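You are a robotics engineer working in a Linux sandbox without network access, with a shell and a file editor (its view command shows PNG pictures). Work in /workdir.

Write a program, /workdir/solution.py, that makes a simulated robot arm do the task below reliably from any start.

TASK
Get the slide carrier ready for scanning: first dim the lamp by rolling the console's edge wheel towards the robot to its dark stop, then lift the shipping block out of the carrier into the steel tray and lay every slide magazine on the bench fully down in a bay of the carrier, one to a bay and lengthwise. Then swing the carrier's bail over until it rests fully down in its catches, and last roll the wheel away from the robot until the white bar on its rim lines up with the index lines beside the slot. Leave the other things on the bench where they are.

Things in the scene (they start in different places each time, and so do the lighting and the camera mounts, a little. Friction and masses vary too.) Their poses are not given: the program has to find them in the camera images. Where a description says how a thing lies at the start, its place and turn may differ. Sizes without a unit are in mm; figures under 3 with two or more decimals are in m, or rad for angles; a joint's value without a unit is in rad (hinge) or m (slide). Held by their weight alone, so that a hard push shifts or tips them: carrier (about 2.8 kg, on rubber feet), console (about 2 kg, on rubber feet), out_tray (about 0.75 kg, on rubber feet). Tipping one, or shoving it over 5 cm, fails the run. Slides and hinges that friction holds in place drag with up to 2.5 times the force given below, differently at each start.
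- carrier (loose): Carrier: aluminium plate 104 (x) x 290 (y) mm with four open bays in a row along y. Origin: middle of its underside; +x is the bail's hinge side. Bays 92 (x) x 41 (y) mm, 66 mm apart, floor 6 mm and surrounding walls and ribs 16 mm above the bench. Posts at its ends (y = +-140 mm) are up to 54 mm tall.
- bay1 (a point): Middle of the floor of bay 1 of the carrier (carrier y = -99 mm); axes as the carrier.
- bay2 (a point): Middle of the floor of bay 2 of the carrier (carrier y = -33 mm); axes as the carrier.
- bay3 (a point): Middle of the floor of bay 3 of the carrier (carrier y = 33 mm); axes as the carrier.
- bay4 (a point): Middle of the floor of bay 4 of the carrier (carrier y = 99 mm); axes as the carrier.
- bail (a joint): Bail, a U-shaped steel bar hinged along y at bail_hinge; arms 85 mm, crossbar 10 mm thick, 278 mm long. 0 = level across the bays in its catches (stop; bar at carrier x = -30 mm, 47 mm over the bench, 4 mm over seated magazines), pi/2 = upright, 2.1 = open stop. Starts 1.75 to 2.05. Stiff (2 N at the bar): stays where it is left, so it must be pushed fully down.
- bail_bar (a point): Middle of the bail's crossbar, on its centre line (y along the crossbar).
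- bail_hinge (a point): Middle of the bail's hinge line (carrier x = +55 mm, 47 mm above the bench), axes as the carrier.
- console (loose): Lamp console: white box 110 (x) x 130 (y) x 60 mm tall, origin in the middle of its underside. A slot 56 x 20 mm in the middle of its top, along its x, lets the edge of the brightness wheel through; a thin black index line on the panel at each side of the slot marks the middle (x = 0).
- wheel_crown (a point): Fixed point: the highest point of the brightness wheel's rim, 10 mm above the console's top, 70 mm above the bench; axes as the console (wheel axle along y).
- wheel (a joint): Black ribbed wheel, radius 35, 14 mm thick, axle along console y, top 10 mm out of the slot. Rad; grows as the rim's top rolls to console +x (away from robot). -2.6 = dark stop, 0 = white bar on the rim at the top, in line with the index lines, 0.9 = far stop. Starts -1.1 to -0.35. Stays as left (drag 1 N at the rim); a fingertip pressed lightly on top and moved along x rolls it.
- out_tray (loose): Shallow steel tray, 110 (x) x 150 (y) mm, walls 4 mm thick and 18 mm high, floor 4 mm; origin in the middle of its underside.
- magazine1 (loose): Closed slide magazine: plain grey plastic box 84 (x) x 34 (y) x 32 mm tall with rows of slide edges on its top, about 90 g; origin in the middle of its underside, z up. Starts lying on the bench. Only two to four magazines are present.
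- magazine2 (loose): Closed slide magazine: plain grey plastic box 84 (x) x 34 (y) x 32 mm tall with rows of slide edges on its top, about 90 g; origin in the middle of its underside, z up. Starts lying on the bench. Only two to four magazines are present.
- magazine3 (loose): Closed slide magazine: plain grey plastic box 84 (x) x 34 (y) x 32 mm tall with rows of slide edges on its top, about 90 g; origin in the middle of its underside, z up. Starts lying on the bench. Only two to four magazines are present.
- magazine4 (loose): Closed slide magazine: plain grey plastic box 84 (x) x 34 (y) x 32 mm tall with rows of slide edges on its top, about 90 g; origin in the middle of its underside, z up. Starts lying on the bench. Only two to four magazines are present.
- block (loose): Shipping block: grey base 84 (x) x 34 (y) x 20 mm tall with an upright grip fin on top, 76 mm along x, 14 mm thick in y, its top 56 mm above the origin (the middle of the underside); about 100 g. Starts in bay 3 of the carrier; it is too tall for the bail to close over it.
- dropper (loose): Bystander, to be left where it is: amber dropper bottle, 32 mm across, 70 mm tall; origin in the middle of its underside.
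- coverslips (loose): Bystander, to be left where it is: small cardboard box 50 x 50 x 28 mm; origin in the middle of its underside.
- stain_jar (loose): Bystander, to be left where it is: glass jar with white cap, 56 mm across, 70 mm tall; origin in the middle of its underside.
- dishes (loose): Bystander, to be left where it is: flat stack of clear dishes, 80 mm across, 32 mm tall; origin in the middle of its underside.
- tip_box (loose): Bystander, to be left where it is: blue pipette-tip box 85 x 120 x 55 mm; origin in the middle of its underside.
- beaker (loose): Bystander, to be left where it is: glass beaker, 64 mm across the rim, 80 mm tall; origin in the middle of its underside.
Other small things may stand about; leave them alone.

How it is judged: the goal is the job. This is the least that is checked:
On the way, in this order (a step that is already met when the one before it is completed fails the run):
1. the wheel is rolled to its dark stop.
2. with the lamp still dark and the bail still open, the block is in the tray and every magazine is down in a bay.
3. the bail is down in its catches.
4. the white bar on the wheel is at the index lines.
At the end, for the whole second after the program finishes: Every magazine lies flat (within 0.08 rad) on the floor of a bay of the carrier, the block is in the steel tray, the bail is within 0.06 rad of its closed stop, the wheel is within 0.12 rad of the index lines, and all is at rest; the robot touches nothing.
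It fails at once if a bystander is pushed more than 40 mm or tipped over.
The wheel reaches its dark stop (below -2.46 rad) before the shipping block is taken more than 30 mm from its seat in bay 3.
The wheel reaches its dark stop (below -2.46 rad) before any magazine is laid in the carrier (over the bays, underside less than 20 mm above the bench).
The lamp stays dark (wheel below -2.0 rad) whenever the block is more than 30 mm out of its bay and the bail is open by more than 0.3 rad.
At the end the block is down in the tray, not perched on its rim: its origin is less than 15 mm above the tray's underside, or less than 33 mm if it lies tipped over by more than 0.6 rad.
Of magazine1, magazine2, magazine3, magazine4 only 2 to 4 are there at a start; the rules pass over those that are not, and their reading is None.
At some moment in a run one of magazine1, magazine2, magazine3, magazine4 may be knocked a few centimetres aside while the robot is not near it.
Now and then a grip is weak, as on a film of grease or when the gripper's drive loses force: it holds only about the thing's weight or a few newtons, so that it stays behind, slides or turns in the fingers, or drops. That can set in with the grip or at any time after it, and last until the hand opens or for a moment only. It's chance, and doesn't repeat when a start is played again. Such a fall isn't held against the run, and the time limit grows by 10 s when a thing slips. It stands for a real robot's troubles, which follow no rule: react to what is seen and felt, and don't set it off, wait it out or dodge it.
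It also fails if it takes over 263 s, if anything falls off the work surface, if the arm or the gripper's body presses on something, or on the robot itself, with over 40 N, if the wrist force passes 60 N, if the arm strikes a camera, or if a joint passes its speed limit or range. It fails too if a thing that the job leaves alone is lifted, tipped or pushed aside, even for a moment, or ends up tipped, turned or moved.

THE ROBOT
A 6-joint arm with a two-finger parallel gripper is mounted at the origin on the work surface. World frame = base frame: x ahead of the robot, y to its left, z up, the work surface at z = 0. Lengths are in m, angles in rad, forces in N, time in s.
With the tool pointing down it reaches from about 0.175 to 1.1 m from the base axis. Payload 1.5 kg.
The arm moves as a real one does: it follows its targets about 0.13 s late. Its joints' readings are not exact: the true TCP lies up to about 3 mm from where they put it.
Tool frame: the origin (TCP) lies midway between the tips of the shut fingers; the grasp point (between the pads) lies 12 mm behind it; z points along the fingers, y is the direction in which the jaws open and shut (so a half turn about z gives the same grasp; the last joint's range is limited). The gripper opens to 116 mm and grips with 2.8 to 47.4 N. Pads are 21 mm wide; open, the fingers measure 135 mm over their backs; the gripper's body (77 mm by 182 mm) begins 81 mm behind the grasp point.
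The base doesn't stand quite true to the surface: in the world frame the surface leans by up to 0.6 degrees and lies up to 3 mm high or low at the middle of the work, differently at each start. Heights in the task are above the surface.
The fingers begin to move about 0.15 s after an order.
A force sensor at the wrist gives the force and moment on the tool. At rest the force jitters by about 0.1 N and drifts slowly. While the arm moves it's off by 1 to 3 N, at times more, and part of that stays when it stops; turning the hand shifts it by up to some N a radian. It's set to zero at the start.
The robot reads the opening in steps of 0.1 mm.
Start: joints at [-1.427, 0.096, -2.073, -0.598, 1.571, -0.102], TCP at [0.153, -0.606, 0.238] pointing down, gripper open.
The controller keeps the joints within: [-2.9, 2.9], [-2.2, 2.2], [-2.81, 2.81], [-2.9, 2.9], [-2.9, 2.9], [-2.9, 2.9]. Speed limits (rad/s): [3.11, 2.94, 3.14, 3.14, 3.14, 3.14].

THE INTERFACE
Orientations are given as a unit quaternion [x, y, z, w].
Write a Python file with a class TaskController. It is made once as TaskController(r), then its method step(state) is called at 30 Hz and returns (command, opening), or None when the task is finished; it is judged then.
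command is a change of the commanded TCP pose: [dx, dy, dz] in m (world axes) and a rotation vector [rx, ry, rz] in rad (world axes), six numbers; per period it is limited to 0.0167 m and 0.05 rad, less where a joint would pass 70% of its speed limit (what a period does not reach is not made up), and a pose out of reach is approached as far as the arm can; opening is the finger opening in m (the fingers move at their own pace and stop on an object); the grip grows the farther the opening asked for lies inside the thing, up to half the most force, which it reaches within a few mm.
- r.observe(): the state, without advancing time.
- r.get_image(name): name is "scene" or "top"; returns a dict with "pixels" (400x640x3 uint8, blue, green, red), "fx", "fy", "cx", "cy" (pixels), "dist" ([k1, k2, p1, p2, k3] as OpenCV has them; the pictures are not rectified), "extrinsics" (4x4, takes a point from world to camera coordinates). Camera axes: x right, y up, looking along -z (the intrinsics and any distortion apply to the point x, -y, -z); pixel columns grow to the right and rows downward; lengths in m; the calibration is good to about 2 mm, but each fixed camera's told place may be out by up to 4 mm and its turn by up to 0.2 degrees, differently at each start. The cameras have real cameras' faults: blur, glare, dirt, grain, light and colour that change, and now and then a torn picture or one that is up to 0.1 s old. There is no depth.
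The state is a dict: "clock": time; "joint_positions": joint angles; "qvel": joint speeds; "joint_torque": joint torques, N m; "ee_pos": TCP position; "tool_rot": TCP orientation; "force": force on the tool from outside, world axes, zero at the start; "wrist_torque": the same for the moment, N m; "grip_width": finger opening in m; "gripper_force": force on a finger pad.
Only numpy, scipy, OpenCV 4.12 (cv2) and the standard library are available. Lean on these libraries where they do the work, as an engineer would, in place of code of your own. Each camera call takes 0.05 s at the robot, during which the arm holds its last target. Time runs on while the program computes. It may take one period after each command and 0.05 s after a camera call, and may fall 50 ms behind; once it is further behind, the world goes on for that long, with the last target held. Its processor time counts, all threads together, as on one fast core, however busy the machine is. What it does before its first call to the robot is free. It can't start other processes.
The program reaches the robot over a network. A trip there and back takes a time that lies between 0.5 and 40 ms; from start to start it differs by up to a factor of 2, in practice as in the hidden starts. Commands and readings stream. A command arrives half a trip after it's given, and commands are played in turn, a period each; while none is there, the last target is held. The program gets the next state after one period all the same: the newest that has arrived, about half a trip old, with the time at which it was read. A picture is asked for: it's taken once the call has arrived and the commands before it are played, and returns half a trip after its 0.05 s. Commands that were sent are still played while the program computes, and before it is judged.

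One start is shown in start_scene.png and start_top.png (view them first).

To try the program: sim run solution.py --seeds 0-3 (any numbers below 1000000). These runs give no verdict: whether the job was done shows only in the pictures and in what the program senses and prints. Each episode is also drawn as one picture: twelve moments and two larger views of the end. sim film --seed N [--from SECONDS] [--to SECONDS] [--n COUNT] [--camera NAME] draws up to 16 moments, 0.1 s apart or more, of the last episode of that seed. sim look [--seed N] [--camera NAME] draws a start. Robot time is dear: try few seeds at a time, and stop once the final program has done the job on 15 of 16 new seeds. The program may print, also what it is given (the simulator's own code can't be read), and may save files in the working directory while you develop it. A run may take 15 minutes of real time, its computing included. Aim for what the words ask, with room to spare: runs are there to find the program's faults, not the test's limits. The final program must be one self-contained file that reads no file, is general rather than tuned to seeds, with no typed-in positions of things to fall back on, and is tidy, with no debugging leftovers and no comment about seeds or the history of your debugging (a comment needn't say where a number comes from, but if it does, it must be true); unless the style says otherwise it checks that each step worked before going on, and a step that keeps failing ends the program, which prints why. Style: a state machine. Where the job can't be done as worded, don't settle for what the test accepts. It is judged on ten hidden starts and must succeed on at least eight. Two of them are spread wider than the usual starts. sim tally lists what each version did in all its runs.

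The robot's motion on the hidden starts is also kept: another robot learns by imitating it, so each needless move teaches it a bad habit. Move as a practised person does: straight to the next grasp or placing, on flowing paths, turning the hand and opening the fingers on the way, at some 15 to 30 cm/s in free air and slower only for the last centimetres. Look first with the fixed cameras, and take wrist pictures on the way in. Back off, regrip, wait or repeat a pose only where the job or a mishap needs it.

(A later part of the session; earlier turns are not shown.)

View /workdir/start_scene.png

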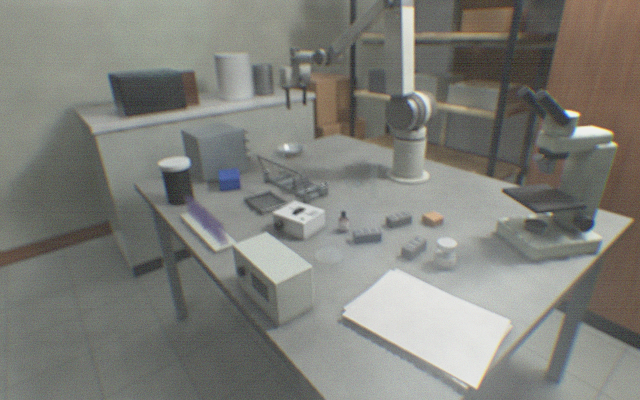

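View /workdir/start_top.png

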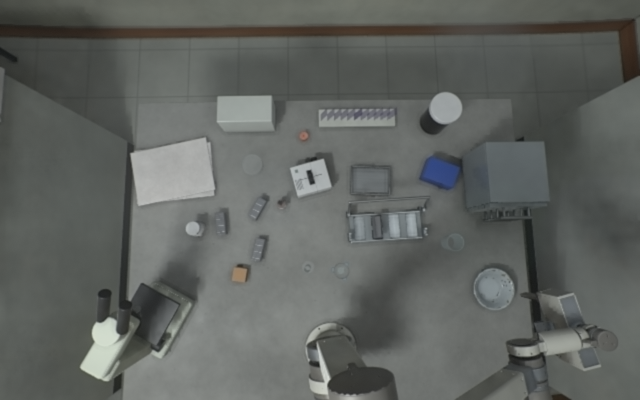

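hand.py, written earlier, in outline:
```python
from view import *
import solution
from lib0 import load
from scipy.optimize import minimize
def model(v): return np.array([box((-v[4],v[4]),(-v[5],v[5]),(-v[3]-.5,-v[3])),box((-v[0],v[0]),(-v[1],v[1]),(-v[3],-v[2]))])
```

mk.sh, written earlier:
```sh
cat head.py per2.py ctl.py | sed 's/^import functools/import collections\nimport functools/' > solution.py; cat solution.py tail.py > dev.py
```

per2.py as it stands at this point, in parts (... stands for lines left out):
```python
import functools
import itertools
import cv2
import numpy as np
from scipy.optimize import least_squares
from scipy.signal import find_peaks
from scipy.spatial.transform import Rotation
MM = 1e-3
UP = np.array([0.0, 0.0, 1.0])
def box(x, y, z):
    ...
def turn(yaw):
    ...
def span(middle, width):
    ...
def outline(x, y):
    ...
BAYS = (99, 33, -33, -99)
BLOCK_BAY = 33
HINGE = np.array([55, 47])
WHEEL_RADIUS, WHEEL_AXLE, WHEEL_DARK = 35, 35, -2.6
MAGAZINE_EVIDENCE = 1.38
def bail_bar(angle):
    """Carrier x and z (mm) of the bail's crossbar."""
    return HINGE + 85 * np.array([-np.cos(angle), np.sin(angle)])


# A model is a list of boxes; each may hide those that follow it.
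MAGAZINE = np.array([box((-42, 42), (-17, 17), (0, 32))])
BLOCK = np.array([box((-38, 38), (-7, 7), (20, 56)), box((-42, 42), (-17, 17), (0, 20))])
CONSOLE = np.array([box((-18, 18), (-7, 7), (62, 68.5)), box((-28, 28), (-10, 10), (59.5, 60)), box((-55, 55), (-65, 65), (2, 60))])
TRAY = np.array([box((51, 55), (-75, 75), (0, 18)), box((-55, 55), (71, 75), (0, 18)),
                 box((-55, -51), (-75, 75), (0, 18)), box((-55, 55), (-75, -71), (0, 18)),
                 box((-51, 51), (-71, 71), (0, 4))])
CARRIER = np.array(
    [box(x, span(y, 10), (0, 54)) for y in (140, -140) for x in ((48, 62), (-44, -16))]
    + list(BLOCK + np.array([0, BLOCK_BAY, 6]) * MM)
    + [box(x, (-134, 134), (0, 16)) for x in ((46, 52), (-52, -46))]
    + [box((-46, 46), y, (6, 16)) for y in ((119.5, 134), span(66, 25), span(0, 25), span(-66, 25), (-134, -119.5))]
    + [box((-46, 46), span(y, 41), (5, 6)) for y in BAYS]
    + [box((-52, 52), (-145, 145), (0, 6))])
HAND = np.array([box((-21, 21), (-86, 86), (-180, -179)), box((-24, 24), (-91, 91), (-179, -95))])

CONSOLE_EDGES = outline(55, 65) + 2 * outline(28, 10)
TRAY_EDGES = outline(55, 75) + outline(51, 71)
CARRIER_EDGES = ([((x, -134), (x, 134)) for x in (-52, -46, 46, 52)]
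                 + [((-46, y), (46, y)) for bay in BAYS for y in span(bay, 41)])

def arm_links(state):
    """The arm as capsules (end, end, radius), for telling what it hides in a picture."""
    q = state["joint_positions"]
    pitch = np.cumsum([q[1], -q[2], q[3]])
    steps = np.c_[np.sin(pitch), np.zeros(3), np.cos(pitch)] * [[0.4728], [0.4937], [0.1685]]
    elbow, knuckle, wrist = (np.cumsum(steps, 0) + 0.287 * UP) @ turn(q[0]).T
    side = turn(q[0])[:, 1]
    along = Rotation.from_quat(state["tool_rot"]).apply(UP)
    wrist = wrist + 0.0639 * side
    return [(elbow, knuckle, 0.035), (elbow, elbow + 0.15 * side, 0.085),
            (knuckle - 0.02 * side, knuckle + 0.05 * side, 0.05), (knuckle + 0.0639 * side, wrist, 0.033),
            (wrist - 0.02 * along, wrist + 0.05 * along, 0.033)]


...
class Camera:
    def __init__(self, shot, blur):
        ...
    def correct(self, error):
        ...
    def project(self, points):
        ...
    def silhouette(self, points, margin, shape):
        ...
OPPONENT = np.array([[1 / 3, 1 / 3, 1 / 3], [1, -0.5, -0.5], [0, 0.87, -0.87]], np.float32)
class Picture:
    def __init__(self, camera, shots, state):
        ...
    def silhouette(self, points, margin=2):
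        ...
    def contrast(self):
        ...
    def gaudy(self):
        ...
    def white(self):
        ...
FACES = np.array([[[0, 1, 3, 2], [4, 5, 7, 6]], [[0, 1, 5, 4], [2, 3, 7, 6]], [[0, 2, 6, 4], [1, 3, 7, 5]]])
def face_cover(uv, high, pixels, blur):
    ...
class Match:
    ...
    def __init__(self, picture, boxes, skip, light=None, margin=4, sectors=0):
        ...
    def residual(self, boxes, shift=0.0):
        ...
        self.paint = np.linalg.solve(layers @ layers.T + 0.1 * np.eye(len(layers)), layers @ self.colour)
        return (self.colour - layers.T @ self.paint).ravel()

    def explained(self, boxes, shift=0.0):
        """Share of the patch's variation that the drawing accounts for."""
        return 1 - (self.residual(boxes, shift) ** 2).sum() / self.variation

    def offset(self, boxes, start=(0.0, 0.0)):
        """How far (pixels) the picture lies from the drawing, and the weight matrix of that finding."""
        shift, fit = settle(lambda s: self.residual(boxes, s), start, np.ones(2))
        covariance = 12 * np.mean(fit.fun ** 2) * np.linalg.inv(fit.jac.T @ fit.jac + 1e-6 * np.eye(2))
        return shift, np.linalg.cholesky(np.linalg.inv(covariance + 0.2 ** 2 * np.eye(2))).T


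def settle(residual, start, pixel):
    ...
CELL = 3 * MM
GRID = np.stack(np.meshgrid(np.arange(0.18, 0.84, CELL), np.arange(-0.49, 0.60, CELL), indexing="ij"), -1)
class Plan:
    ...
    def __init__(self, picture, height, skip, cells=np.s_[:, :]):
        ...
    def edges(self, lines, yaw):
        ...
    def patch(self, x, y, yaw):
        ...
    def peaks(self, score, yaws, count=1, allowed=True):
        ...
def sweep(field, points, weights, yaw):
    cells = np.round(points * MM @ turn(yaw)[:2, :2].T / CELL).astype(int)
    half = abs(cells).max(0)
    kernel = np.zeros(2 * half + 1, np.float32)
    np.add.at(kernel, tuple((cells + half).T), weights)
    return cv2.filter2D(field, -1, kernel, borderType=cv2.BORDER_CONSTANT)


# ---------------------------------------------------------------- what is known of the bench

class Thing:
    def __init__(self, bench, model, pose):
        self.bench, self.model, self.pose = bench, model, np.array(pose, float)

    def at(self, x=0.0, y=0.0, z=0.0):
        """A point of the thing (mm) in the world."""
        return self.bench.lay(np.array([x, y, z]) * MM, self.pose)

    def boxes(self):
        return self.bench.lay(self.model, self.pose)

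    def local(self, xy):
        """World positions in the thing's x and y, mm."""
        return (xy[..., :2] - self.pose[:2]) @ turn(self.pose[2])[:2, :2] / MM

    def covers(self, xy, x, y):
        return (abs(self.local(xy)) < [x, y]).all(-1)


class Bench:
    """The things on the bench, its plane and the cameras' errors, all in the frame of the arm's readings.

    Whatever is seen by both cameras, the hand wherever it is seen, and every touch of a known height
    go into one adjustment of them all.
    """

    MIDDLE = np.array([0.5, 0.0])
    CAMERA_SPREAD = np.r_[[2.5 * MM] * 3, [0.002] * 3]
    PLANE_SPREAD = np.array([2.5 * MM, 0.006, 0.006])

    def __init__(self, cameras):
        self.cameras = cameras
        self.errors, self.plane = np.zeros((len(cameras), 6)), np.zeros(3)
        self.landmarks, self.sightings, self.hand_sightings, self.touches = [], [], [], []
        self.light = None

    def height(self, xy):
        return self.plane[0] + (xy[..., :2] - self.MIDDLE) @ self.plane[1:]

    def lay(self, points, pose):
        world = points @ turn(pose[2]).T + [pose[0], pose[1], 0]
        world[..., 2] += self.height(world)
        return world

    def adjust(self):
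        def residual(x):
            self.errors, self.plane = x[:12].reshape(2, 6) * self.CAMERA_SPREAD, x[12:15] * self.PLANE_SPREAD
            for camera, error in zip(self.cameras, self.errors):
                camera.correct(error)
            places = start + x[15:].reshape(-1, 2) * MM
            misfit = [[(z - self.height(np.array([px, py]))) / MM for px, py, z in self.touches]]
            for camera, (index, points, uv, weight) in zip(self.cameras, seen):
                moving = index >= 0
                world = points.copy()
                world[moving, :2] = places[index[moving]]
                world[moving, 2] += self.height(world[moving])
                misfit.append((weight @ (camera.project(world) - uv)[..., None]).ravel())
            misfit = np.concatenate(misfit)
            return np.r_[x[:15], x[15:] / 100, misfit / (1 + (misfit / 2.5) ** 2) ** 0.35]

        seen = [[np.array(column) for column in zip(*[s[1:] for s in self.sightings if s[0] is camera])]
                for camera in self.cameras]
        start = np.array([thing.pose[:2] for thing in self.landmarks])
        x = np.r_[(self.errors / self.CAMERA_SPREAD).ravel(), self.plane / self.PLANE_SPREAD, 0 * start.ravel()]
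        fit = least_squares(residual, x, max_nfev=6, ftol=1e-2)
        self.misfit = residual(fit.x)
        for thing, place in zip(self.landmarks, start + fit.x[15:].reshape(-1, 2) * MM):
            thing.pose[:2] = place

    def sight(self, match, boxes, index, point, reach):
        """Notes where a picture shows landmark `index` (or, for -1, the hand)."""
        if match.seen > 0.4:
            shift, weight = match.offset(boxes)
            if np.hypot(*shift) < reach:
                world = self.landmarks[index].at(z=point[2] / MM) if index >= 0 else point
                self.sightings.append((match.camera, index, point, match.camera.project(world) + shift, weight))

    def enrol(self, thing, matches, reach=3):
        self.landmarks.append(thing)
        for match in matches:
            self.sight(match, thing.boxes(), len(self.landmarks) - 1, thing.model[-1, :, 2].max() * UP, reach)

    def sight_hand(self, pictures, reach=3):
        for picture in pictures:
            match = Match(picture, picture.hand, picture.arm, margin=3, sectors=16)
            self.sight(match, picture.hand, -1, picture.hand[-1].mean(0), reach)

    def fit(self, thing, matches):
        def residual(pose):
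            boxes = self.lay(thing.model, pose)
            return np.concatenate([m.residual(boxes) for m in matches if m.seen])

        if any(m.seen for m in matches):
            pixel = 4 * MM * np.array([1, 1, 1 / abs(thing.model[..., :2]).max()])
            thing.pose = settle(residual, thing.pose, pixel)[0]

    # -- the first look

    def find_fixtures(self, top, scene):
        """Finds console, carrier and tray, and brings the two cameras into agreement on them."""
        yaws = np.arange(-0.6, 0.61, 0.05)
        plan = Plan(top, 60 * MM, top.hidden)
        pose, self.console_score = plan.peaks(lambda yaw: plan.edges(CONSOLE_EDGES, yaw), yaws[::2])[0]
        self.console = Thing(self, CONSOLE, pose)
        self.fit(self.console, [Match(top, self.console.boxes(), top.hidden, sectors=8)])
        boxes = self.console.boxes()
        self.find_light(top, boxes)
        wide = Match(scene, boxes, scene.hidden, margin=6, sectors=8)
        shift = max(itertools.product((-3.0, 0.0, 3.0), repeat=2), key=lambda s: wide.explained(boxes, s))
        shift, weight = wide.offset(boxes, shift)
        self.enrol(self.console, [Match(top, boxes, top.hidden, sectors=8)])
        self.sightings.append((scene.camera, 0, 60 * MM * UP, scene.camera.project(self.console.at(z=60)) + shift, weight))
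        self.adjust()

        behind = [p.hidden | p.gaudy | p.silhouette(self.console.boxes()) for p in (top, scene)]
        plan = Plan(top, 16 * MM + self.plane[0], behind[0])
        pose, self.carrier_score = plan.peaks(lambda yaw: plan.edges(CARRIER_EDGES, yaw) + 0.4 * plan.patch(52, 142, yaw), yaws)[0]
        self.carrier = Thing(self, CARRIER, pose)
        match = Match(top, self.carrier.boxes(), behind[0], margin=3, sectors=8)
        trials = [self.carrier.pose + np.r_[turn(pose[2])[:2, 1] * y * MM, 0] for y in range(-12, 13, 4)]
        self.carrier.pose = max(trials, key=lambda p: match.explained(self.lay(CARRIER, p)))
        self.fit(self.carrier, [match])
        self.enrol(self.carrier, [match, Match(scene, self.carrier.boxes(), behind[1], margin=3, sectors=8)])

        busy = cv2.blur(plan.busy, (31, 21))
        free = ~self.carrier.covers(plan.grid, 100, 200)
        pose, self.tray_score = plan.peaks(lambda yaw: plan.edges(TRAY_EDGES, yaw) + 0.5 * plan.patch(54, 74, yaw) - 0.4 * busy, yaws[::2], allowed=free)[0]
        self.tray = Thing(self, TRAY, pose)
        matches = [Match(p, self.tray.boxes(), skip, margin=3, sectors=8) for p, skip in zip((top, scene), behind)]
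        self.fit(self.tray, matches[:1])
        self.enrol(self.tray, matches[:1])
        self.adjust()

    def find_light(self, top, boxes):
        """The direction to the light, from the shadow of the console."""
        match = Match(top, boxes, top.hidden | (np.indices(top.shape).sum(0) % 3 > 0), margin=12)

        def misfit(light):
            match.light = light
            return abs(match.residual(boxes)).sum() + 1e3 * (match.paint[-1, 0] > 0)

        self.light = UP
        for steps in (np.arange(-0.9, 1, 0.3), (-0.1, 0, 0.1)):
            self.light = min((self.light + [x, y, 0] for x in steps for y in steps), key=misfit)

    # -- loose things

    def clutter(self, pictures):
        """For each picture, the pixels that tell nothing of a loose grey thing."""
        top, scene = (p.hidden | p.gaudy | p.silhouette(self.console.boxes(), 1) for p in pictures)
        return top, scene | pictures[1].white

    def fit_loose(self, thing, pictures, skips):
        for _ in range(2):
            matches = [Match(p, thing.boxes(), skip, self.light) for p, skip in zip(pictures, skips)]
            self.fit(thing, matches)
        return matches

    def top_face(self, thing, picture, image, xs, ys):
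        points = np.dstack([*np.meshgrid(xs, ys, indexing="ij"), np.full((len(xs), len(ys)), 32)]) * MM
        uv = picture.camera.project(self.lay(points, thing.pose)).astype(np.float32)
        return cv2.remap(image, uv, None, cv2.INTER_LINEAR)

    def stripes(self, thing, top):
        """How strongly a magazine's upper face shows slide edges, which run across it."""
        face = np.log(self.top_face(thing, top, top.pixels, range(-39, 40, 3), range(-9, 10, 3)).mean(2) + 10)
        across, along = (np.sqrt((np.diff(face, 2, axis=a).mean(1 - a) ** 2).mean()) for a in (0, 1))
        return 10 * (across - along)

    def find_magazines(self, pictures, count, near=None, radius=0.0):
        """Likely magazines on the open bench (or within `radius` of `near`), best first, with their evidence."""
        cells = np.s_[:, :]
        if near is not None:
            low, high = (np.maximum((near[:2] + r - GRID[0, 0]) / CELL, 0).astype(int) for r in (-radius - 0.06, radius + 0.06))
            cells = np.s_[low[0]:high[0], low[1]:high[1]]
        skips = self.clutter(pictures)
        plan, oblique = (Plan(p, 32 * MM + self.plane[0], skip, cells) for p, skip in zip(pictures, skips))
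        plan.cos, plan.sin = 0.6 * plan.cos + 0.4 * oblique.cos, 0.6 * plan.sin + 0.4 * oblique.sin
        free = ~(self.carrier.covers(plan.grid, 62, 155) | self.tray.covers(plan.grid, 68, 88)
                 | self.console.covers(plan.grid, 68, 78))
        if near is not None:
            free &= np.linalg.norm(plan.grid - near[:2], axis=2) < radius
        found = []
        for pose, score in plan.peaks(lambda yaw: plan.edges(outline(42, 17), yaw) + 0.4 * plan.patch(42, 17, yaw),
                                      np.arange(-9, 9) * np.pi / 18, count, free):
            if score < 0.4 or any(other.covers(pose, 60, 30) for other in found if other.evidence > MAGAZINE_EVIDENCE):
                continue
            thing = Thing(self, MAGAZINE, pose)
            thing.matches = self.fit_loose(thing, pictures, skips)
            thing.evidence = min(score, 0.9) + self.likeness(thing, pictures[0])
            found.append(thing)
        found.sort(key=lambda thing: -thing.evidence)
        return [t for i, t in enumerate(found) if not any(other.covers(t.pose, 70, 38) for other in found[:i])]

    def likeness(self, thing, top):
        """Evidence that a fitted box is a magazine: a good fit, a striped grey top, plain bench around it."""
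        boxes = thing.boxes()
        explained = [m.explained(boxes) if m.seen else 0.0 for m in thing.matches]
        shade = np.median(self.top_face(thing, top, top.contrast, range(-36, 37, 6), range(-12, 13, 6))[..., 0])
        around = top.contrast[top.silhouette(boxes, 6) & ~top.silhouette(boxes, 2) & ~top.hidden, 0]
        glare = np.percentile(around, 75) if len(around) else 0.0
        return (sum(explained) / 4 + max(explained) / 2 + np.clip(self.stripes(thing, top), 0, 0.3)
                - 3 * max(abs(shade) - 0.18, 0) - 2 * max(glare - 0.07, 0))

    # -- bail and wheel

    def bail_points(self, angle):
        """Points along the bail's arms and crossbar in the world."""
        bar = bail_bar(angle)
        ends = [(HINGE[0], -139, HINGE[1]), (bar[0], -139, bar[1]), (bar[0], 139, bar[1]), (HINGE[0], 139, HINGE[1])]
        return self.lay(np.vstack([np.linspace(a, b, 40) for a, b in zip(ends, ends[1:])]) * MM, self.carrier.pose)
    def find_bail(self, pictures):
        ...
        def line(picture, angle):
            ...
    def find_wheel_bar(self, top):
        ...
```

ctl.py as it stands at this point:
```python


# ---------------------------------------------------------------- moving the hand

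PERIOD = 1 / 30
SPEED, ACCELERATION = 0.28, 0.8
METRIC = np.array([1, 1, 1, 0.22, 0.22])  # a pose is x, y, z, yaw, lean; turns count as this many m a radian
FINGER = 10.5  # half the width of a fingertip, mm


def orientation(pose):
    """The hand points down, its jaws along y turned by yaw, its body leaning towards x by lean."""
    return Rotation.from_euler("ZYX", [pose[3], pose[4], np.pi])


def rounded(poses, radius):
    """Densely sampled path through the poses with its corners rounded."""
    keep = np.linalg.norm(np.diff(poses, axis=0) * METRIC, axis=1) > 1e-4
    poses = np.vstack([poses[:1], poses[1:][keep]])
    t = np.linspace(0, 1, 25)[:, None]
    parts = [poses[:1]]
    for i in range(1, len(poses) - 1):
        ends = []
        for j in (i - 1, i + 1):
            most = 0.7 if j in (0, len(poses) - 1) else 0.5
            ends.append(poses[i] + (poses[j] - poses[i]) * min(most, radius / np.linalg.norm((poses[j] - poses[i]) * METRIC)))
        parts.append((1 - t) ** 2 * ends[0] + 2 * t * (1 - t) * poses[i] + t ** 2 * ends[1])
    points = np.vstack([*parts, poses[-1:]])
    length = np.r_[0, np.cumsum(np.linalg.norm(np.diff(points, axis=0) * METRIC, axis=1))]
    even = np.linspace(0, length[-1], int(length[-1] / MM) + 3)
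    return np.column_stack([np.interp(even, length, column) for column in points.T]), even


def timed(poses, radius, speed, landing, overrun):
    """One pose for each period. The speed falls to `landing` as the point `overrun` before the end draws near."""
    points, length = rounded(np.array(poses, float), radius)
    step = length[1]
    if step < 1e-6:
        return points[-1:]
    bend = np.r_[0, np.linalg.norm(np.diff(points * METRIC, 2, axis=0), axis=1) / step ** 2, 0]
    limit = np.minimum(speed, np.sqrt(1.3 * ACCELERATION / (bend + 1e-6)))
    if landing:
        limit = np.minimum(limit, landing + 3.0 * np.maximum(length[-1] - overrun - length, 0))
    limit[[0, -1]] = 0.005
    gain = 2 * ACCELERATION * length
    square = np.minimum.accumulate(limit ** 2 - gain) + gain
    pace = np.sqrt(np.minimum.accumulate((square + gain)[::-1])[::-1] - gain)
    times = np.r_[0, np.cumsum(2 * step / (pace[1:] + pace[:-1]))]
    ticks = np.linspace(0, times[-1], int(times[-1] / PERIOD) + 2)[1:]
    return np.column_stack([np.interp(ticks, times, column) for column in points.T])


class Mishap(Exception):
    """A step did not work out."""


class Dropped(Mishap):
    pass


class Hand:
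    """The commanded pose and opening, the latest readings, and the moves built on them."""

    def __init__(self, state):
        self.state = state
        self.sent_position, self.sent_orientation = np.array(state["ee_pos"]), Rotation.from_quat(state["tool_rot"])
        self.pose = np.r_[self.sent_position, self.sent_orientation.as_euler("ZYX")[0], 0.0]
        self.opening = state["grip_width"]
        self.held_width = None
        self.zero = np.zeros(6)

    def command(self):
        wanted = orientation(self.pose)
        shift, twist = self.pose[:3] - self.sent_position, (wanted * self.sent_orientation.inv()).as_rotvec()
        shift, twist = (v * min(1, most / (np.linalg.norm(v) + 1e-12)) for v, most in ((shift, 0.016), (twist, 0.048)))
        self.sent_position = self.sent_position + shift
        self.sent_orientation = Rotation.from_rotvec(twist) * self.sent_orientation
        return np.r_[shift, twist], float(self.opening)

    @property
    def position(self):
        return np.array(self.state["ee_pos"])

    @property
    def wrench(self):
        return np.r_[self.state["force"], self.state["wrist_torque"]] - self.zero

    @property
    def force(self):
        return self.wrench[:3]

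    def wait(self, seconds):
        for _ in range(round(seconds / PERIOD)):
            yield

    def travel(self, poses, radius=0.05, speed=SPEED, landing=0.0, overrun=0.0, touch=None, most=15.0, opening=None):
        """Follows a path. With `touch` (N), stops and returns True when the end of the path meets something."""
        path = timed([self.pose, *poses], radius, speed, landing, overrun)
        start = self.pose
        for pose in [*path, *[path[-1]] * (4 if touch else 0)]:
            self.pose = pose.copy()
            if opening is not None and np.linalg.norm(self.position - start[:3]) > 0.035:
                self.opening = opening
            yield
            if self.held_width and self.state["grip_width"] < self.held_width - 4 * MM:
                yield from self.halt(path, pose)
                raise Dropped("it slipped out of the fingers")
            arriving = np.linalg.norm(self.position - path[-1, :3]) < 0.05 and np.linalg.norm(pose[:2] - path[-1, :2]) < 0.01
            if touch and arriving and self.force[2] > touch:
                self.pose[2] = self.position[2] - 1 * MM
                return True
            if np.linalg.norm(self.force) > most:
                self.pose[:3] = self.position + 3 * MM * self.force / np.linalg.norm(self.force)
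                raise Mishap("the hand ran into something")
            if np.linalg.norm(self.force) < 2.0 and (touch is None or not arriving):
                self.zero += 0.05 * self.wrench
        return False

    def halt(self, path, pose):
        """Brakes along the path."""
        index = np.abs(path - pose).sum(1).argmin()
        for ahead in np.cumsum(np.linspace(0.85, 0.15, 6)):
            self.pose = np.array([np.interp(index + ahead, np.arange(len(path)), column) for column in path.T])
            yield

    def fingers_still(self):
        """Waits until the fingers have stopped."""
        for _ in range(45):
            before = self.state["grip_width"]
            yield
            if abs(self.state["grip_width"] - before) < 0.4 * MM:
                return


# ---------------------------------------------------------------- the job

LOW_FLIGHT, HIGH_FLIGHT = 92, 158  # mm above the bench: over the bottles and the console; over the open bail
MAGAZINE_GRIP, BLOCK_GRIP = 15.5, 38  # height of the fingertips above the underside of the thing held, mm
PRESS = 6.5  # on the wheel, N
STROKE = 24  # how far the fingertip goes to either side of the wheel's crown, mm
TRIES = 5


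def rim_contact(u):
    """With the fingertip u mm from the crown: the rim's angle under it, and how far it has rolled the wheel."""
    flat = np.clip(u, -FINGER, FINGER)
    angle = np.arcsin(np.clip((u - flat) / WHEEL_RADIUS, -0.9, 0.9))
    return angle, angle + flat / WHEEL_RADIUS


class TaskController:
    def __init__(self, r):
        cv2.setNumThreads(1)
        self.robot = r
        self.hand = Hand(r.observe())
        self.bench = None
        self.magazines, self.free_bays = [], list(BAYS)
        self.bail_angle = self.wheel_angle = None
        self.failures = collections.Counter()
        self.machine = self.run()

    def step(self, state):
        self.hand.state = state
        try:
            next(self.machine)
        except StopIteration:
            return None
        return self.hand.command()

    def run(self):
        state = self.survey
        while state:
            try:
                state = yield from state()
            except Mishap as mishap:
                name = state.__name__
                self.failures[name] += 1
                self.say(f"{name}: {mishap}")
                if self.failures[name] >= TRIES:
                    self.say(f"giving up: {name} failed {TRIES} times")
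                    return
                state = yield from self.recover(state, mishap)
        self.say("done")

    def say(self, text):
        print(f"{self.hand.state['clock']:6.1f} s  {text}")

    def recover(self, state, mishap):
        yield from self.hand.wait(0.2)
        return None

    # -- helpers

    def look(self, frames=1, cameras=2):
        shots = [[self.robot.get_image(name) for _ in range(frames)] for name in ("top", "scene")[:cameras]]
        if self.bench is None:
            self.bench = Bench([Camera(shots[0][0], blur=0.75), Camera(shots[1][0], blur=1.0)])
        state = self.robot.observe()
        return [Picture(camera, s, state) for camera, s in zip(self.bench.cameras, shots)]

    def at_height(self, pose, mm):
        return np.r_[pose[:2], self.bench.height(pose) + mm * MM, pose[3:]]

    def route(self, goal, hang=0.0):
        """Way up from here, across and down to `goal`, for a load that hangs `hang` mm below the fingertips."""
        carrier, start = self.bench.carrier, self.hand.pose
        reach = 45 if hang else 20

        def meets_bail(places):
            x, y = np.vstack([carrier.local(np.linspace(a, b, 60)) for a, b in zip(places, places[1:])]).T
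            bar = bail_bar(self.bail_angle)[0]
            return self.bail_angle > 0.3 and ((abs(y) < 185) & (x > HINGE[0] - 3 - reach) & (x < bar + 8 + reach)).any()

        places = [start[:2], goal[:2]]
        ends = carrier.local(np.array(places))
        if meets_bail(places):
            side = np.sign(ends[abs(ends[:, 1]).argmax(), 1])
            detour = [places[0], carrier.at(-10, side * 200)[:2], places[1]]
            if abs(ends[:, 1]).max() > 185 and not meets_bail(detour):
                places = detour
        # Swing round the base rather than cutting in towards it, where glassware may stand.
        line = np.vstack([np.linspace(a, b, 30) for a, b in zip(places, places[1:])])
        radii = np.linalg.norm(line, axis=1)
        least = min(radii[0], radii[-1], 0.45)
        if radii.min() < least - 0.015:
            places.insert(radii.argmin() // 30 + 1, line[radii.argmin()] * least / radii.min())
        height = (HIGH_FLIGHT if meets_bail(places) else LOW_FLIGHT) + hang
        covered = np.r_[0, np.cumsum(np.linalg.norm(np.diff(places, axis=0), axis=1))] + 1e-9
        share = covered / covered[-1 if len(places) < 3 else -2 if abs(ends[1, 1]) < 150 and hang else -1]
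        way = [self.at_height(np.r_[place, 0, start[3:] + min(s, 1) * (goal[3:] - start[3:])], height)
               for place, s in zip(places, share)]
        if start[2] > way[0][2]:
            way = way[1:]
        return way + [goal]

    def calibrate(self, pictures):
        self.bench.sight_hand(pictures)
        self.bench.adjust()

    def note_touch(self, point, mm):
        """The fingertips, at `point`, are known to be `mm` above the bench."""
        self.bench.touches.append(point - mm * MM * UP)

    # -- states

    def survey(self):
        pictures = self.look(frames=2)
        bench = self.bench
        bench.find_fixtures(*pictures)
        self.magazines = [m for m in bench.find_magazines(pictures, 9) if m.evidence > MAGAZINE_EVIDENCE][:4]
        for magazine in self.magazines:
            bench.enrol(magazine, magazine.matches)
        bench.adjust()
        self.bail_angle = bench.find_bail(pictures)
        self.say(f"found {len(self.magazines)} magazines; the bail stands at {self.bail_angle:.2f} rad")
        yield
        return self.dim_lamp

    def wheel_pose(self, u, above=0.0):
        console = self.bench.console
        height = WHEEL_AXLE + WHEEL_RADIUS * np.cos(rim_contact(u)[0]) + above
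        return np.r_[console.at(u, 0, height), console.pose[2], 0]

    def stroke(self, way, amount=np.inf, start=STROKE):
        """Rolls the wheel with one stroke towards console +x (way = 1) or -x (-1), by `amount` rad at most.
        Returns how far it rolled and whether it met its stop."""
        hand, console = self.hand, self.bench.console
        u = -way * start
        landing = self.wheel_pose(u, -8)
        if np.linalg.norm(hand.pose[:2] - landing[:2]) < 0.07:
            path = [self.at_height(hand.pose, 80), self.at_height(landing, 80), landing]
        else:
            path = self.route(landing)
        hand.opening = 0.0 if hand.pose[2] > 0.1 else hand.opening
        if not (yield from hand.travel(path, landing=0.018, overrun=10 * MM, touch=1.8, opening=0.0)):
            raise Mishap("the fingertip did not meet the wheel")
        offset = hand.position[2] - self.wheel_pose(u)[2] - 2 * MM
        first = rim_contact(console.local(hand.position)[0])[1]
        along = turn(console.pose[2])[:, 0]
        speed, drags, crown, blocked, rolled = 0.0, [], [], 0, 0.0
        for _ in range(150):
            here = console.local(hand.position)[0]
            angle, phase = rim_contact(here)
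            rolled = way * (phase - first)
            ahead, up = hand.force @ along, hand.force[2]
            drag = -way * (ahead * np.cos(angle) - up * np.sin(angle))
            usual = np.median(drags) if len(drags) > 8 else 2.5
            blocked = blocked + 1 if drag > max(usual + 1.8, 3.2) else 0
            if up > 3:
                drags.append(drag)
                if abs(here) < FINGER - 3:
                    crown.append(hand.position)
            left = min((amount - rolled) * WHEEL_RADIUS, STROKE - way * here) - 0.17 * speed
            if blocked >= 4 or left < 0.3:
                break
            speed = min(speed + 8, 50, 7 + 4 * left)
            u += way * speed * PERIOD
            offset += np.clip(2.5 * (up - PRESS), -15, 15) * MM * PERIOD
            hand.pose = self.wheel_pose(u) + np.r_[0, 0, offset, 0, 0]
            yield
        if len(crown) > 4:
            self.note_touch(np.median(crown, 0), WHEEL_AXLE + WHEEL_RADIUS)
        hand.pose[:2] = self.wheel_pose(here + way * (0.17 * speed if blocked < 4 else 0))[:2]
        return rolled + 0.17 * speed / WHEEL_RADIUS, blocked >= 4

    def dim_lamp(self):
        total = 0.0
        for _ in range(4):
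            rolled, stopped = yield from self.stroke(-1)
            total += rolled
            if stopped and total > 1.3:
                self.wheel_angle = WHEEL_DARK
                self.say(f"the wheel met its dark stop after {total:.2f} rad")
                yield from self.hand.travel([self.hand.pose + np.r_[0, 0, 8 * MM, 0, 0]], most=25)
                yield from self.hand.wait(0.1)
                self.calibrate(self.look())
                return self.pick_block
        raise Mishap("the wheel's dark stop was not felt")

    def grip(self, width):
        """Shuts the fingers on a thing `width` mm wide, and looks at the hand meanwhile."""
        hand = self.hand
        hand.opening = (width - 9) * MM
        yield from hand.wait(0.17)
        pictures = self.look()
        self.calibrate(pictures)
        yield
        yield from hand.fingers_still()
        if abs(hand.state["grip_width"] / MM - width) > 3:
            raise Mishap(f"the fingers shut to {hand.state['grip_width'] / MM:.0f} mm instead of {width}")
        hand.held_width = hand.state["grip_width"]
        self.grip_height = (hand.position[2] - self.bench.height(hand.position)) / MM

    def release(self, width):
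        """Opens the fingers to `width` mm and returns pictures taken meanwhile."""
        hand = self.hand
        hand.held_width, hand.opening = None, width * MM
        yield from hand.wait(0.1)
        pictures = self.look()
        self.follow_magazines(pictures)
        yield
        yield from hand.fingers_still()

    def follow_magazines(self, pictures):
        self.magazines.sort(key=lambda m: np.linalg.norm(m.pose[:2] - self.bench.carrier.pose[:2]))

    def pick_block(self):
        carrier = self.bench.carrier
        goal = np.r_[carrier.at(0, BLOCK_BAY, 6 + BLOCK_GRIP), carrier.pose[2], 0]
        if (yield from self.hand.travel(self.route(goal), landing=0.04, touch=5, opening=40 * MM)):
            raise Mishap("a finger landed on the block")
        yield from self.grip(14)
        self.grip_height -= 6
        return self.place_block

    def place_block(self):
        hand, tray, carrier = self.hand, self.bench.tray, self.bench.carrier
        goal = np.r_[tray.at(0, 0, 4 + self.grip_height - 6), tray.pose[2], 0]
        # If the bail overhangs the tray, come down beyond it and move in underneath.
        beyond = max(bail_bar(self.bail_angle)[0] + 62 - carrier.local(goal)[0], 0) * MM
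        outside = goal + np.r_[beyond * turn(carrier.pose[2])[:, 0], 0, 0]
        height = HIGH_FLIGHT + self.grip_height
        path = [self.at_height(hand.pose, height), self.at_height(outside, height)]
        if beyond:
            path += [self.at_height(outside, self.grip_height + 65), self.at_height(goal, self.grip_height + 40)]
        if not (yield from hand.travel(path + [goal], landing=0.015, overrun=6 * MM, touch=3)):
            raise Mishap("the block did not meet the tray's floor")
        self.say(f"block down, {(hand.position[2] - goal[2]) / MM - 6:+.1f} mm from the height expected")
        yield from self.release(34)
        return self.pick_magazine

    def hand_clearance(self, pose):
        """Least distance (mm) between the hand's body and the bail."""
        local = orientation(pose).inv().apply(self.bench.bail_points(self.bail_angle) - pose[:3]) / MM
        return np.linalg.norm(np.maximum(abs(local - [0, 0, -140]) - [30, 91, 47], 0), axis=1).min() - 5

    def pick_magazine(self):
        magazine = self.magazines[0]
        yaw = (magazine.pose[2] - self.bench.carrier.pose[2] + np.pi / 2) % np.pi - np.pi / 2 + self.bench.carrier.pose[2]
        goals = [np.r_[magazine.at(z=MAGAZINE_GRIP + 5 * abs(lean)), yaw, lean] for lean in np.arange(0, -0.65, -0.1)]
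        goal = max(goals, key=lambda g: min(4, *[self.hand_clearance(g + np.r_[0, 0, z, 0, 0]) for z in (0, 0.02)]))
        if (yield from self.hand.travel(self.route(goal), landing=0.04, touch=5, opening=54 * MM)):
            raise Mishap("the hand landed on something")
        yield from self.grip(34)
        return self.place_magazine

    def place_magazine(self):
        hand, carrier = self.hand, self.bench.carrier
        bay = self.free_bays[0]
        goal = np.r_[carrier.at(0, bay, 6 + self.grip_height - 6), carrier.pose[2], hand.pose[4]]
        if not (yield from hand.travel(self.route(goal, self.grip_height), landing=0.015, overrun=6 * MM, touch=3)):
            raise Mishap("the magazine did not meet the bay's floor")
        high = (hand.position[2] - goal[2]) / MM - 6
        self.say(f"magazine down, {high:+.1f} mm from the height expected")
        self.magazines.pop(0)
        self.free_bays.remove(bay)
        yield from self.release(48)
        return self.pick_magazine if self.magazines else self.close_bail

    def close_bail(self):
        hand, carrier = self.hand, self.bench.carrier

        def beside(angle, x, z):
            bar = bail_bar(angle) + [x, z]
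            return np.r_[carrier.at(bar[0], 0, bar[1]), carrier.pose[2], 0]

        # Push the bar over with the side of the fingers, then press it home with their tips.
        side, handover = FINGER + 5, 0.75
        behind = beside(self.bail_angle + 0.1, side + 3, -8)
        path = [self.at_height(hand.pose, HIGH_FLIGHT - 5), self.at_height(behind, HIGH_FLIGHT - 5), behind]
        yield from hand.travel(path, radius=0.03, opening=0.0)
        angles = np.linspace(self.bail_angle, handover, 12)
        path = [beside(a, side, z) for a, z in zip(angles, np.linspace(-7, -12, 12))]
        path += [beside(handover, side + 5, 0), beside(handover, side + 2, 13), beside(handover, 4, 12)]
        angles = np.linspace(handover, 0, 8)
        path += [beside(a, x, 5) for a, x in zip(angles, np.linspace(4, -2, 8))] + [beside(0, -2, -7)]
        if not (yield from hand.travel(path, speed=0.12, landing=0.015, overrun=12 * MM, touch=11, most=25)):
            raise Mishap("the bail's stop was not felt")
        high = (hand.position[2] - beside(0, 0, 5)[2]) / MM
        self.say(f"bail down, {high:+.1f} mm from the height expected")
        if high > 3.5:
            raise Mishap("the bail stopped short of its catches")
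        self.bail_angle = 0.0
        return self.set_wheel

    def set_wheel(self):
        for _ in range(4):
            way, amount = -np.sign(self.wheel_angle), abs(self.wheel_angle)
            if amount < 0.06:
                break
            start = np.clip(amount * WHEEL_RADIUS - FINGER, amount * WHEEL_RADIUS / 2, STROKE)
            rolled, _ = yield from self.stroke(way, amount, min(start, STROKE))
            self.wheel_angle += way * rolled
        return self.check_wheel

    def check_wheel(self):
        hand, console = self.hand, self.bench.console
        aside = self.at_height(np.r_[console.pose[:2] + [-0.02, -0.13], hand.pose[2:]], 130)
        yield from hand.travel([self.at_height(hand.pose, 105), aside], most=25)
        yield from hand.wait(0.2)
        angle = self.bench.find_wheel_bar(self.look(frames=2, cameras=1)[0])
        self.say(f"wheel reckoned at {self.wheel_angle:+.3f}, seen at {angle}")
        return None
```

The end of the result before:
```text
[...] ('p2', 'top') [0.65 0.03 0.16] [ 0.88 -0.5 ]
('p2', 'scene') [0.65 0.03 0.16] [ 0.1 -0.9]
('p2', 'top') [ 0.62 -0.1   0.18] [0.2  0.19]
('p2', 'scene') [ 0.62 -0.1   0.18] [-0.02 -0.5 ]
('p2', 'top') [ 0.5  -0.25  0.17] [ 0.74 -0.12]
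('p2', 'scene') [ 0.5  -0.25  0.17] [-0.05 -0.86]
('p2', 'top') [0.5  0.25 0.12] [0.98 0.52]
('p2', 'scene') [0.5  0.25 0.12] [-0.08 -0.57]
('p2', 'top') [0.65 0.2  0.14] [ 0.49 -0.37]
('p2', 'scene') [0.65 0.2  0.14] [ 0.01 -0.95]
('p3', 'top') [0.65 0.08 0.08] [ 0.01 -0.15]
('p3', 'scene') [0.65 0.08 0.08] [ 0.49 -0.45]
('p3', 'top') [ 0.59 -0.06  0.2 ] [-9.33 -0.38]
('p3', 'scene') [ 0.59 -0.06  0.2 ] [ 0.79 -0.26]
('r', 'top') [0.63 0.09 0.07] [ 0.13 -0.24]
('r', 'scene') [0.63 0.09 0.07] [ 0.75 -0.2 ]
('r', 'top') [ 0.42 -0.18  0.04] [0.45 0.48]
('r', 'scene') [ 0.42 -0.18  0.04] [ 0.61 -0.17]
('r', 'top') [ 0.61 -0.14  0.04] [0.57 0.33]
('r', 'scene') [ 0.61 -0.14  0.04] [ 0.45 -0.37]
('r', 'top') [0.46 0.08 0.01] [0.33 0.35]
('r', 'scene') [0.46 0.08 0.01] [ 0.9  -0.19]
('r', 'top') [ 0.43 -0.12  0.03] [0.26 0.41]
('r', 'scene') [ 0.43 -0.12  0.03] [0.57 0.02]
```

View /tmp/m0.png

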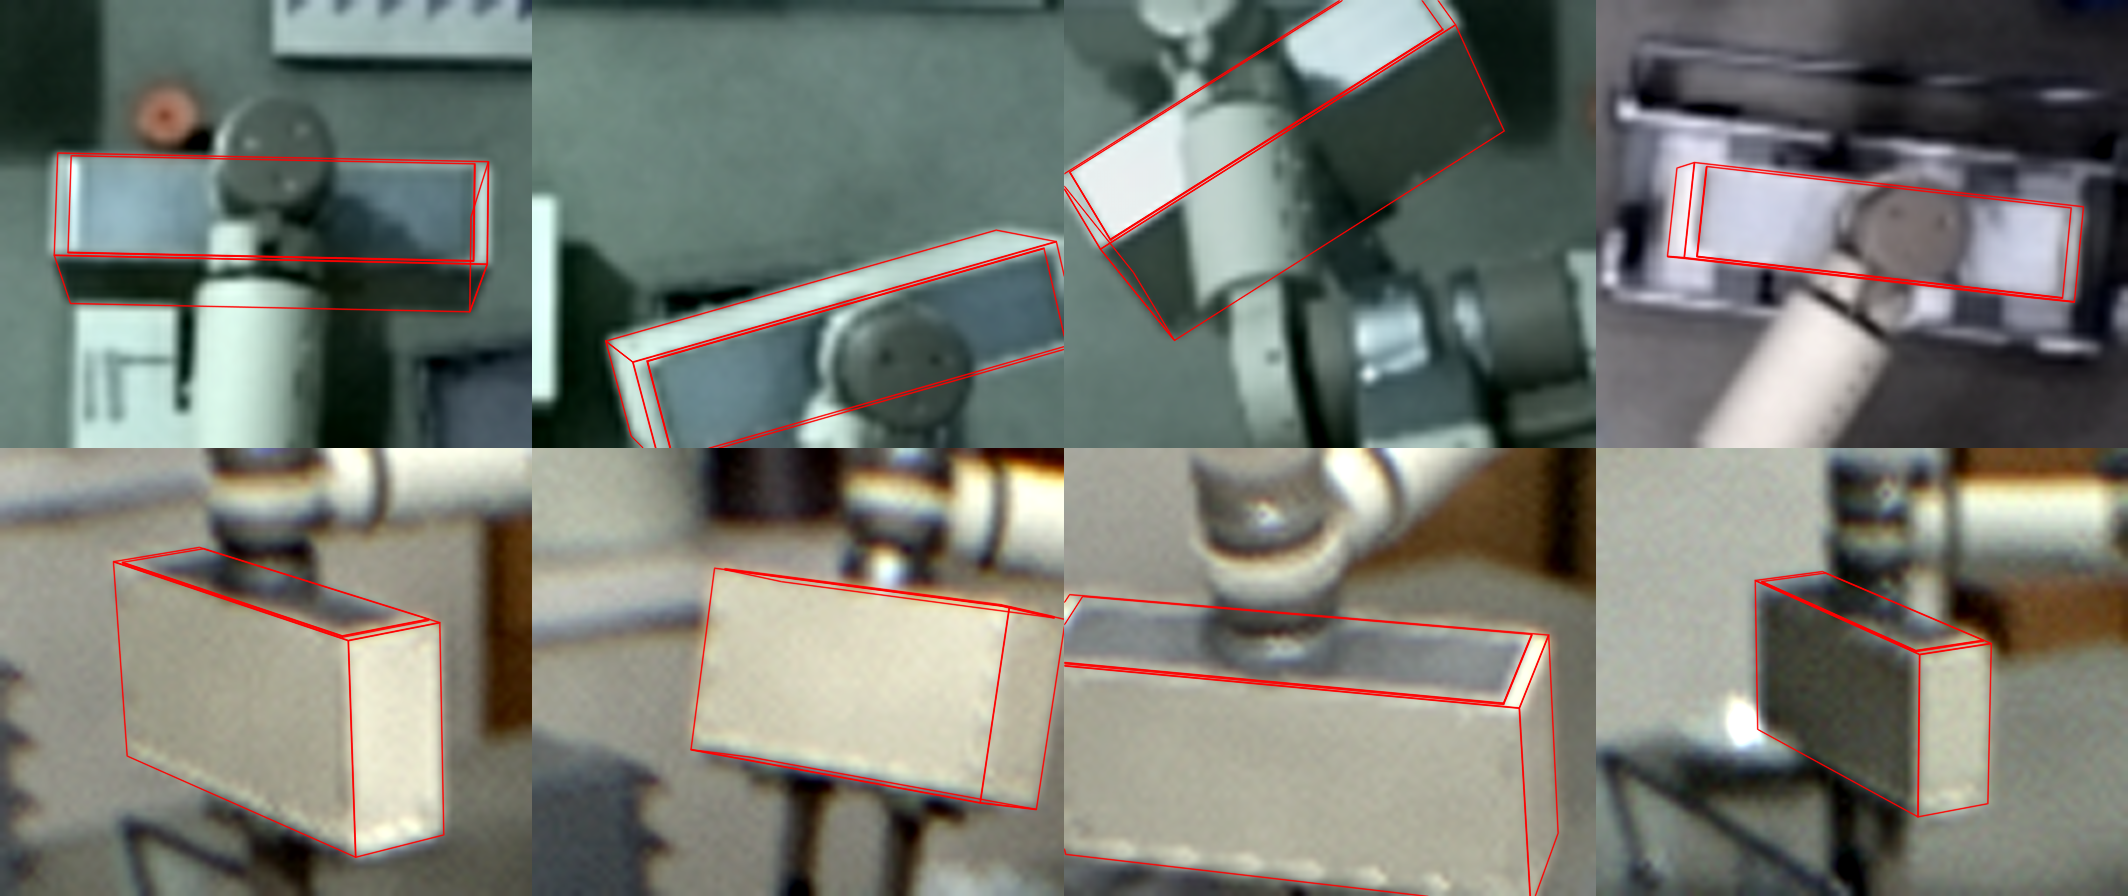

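```bash
cd /workdir; python3 - <<'E'
import re
s=open('per2.py').read()
s=s.replace("HAND = np.array([box((-21, 21), (-86, 86), (-180, -179)), box((-24, 24), (-91, 91), (-179, -95))])","HAND = np.array([box((-20.5, 20.5), (-84, 84), (-198, -197.5)), box((-22, 22), (-90.5, 90.5), (-197.5, -110))])")
s=s.replace("(-95, 0))","(-110, 0))").replace("(wrist - 0.02 * along, wrist + 0.05 * along, 0.033)","(wrist - 0.02 * along, wrist + 0.02 * along, 0.031)")
s=s.replace('''    def offset(self, boxes, start=(0.0, 0.0)):
        """How far (pixels) the picture lies from the drawing, and the weight matrix of that finding."""
''','''    def offset(self, boxes, spread=0.0):
        """How far (pixels) the picture lies from the drawing, and the weight matrix of that finding."""
        start = max(itertools.product({0.0, -spread, spread}, repeat=2), key=lambda s: self.explained(boxes, s))
''')
a=s.index("    def sight(self"); b=s.index("    def fit(self, thing")
s=s[:a]+'''    def sight(self, match, boxes, index, point, spread):
        """Notes where a picture shows `point` of landmark `index`, or (index -1) of the hand."""
        if match.seen > 0.4:
            shift, weight = match.offset(boxes, spread)
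            if np.hypot(*shift) < 3 + spread:
                world = self.landmarks[index].at(z=point[2] / MM) if index >= 0 else point
                self.sightings.append((match.camera, index, point, match.camera.project(world) + shift, weight))

    def enrol(self, thing, matches, spread=0.0):
        self.landmarks.append(thing)
        for match in matches:
            self.sight(match, thing.boxes(), len(self.landmarks) - 1, thing.model[-1, :, 2].max() * UP, spread)

    def sight_hand(self, pictures):
        for picture in pictures:
            match = Match(picture, picture.hand, picture.arm, sectors=16)
            self.sight(match, picture.hand, -1, picture.hand[-1].mean(0), spread=1.3)

'''+s[b:]
a=s.index("        wide = Match(scene"); b=s.index("        self.adjust()\n\n        behind")
s=s[:a]+'''        self.enrol(self.console, [Match(p, boxes, p.hidden, margin=m, sectors=8) for p, m in ((top, 4), (scene, 6))], spread=3.0)
'''+s[b:]
s=s.replace("self.landmarks, self.sightings, self.hand_sightings, self.touches = [], [], [], []","self.landmarks, self.sightings, self.touches = [], [], []")
s=s.replace('''    # -- bail and wheel
''','''    def still_there(self, thing, pictures):
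        """False if the pictures show that a magazine has left its place."""
        trial = Thing(self, MAGAZINE, thing.pose)
        matches = [Match(p, trial.boxes(), skip, self.light) for p, skip in zip(pictures, self.clutter(pictures))]
        views = [(now, before) for now, before in zip(matches, thing.explained) if now.seen > 0.6]
        if not views:
            return True
        self.fit(trial, [now for now, _ in views])
        return (np.linalg.norm(trial.pose[:2] - thing.pose[:2]) < 4 * MM
                and sum(now.explained(thing.boxes()) - 0.6 * before for now, before in views) > 0)

    # -- bail and wheel
''')
s=s.replace("        explained = [m.explained(boxes) if m.seen else 0.0 for m in thing.matches]\n","        explained = thing.explained = [m.explained(boxes) if m.seen else 0.0 for m in thing.matches]\n")
open('per2.py','w').write(s)

s=open('ctl.py').read()
a=s.index("def rounded("); b=s.index("class Mishap")
s=s[:a]+'''def rounded(corners, radius):
    """Points 1 mm apart along the path through `corners`, which are rounded, and their distances along it."""
    corners = np.array(corners)
    corners = corners[np.r_[True, np.linalg.norm(np.diff(corners, axis=0), axis=1) > 0.1 * MM]]
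    t = np.linspace(0, 1, 60)[:, None]
    parts = [corners[:1]]
    for i in range(1, len(corners) - 1):
        legs = corners[[i - 1, i + 1]] - corners[i]
        lengths = np.linalg.norm(legs, axis=1)
        cut = np.minimum(radius, lengths * [0.7 if i == 1 else 0.5, 0.7 if i == len(corners) - 2 else 0.5])
        first, last = corners[i] + legs * (np.minimum(cut, 2 * cut.min()) / lengths)[:, None]
        parts.append((1 - t) ** 2 * first + 2 * t * (1 - t) * corners[i] + t ** 2 * last)
    points = np.vstack([*parts, corners[-1:]])
    length = np.r_[0, np.cumsum(np.linalg.norm(np.diff(points, axis=0), axis=1))]
    even = np.linspace(0, max(length[-1], 1e-6), int(length[-1] / MM) + 5)
    return np.column_stack([np.interp(even, length, column) for column in points.T]), even


def trajectory(start, via, goal, radius, speed, landing, overrun):
    """One pose for each period. The hand turns in the middle of the way, and if `landing` is given,
    slows down to that speed for the last `overrun` m."""
    points, length = rounded([p[:3] for p in (start, *via, goal)], radius)
    step, total = length[1], length[-1]
    begin, end = min(0.04, 0.2 * total), total - min(0.09, 0.3 * total)
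    t = np.clip((length - begin) / (end - begin), 0, 1)
    poses = np.c_[points, start[3:] + np.outer(t * t * (3 - 2 * t), goal[3:] - start[3:])]
    bend = np.r_[0, np.linalg.norm(np.diff(points, 2, axis=0), axis=1), 0] / step ** 2
    turning = np.linalg.norm(np.gradient(poses[:, 3:], step, axis=0), axis=1)
    limit = np.minimum(speed, np.minimum(np.sqrt(1.4 * ACCELERATION / (bend + 1e-6)), TURN_SPEED / (turning + 1e-6)))
    if landing:
        limit = np.minimum(limit, landing + 3.5 * np.maximum(total - overrun - length, 0))
    limit[[0, -1]] = 0.005
    gain = 2 * ACCELERATION * length
    square = np.minimum.accumulate(limit ** 2 - gain) + gain
    pace = np.sqrt(np.minimum.accumulate((square + gain)[::-1])[::-1] - gain)
    times = np.r_[0, np.cumsum(2 * step / (pace[1:] + pace[:-1]))]
    ticks = np.linspace(0, times[-1], int(times[-1] / PERIOD) + 2)[1:]
    return np.column_stack([np.interp(ticks, times, column) for column in poses.T])


'''+s[b:]
s=s.replace('''SPEED, ACCELERATION = 0.28, 0.8
METRIC = np.array([1, 1, 1, 0.22, 0.22])  # a pose is x, y, z, yaw, lean; turns count as this many m a radian
''','''SPEED, TURN_SPEED, ACCELERATION = 0.28, 1.25, 0.8
''')
s=s.replace('''        path = timed([self.pose, *poses], radius, speed, landing, overrun)
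''','''        path = trajectory(self.pose, poses[:-1], poses[-1], radius, speed, landing, overrun)
''').replace("radius=0.05, speed=SPEED","radius=0.06, speed=SPEED")
a=s.index("        covered = np.r_[0"); b=s.index("        if start[2] > way[0][2]")
s=s[:a]+"        way = [self.above(place, height) for place in places]\n"+s[b:]
s=s.replace('''    def at_height(self, pose, mm):
        return np.r_[pose[:2], self.bench.height(pose) + mm * MM, pose[3:]]''','''    def above(self, place, mm):
        return np.r_[place[:2], self.bench.height(place) + mm * MM, place[3:]]''').replace("at_height(","above(")
s=s.replace("            hand.pose = self.wheel_pose(u) + np.r_[0, 0, offset, 0, 0]","            sag = np.interp(-way * u, (8, 16), (0, SAG))\n            hand.pose = self.wheel_pose(u) + np.r_[0, 0, offset - sag, 0, 0]")
s=s.replace("self.wheel_pose(u)[2] - 2 * MM\n","self.wheel_pose(u)[2] - 1 * MM\n")
s=s.replace("TRIES = 5","SAG = 2 * MM  # how much deeper the soft corner of a fingertip sinks into the rim than its flat\nTRIES = 5")
s=s.replace('''    def grip(self, width):''','''    def grip(self, thing, width):''')
s=s.replace('''        self.calibrate(pictures)
        yield
        yield from hand.fingers_still()
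''','''        self.calibrate(pictures)
        yield
        self.grip_offset = (thing.pose[:2] - hand.position[:2]) @ turn(hand.pose[3])[:2, 0] / MM
        yield from hand.fingers_still()
''')
s=s.replace('''        pictures = self.look()
        self.follow_magazines(pictures)
''','''        if self.magazines:
            self.follow_magazines(self.look())
''')
s=s.replace('''        self.magazines.sort(key=lambda m: np.linalg.norm(m.pose[:2] - self.bench.carrier.pose[:2]))
''','''        bench = self.bench
        self.magazines.sort(key=lambda m: np.linalg.norm(m.pose[:2] - bench.carrier.pose[:2]))
        magazine, *others = self.magazines
        if not bench.still_there(magazine, pictures):
            found = [m for m in bench.find_magazines(pictures, 3, magazine.pose, 0.09)
                     if m.evidence > MAGAZINE_EVIDENCE - 0.15 and not any(o.covers(m.pose, 20, 12) for o in others)]
            self.say(f"looked again: {[(np.round((m.pose - magazine.pose) * 1000), round(m.evidence, 2)) for m in found]}")
            if found and np.linalg.norm(found[0].pose[:2] - magazine.pose[:2]) > 4 * MM:
                self.magazines[0] = found[0]
''')
s=s.replace("self.grip(14)","self.grip(Thing(self.bench, BLOCK, np.r_[carrier.at(0, BLOCK_BAY)[:2], carrier.pose[2]]), 14)").replace("self.grip(34)","self.grip(magazine, 34)")
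s=s.replace("tray.at(0, 0, 4 + self","tray.at(-self.grip_offset, 0, 4 + self").replace("carrier.at(0, bay, 6 + self","carrier.at(-self.grip_offset, bay, 6 + self")
s=s.replace("landing=0.04, touch=5, opening=54","landing=0.05, overrun=16 * MM, touch=5, opening=54").replace("landing=0.04, touch=5, opening=40","landing=0.05, overrun=16 * MM, touch=5, opening=40")
s=s.replace("abs(local - [0, 0, -140]) - [30, 91, 47]","abs(local - [0, 0, -150]) - [30, 91, 47]")
s=s.replace("landing=0.015, overrun=6 * MM, touch=3)):\n            raise Mishap(\"the mag","landing=0.018, overrun=7 * MM, touch=3)):\n            raise Mishap(\"the mag")
s=s.replace("landing=0.015, overrun=6 * MM, touch=3)):\n            raise Mishap(\"the block","landing=0.022, overrun=7 * MM, touch=3)):\n            raise Mishap(\"the block")
open('ctl.py','w').write(s)
E
sh mk.sh; sim run dev.py --seeds 10-12
```

```text
seed 10: ran (42.04 s, 1.2 s of it while the program computed)
  peaks (forces smoothed over 0.04 s; joint_speed as a share of its limit): {'wrist_N': 53.19, 'joint_speed': 0.3}
  printed:
       0.0 s  found 3 magazines; the bail stands at 1.83 rad
       9.3 s  the wheel met its dark stop after 2.56 rad
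      15.7 s  block down, -2.8 mm from the height expected
      21.2 s  magazine down, -1.2 mm from the height expected
      21.3 s  looked again: [(array([ 40., -11.,  30.]), np.float64(1.88))]
      28.4 s  magazine down, +3.2 mm from the height expected
      36.4 s  magazine down, +9.5 mm from the height expected
      40.5 s  bail down, +3.7 mm from the height expected
      40.5 s  close_bail: the bail stopped short of its catches
      40.7 s  done
    logs/r220806_29066.pkl
seed 11: ran (13.44 s, 1.12 s of it while the program computed)
  peaks (forces smoothed over 0.04 s; joint_speed as a share of its limit): {'wrist_N': 35.17, 'joint_speed': 0.2}
  printed:
       0.0 s  found 4 magazines; the bail stands at 2.01 rad
       9.3 s  the wheel met its dark stop after 2.32 rad
      11.9 s  pick_block: a finger landed on the block
      12.1 s  done
    logs/r220778_29067.pkl
seed 12: ran (38.81 s, 1.12 s of it while the program computed)
  peaks (forces smoothed over 0.04 s; joint_speed as a share of its limit): {'wrist_N': 31.4, 'joint_speed': 0.3}
  printed:
       0.0 s  found 3 magazines; the bail stands at 1.97 rad
       9.5 s  the wheel met its dark stop after 2.55 rad
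      15.6 s  block down, -1.2 mm from the height expected
      21.3 s  magazine down, +10.0 mm from the height expected
      26.8 s  magazine down, +10.4 mm from the height expected
      26.9 s  looked again: [(array([ 77.,   4., -20.]), np.float64(1.86))]
      33.8 s  magazine down, +10.8 mm from the height expected
      37.3 s  close_bail: the hand ran into something
      37.5 s  done
    logs/r220803_29070.pkl
seed 10 drawn, picture: /workdir/pics/film_62_10.png
seed 11 drawn, picture: /workdir/pics/film_62_11.png
seed 12 drawn, picture: /workdir/pics/film_62_12.png
3 run
```

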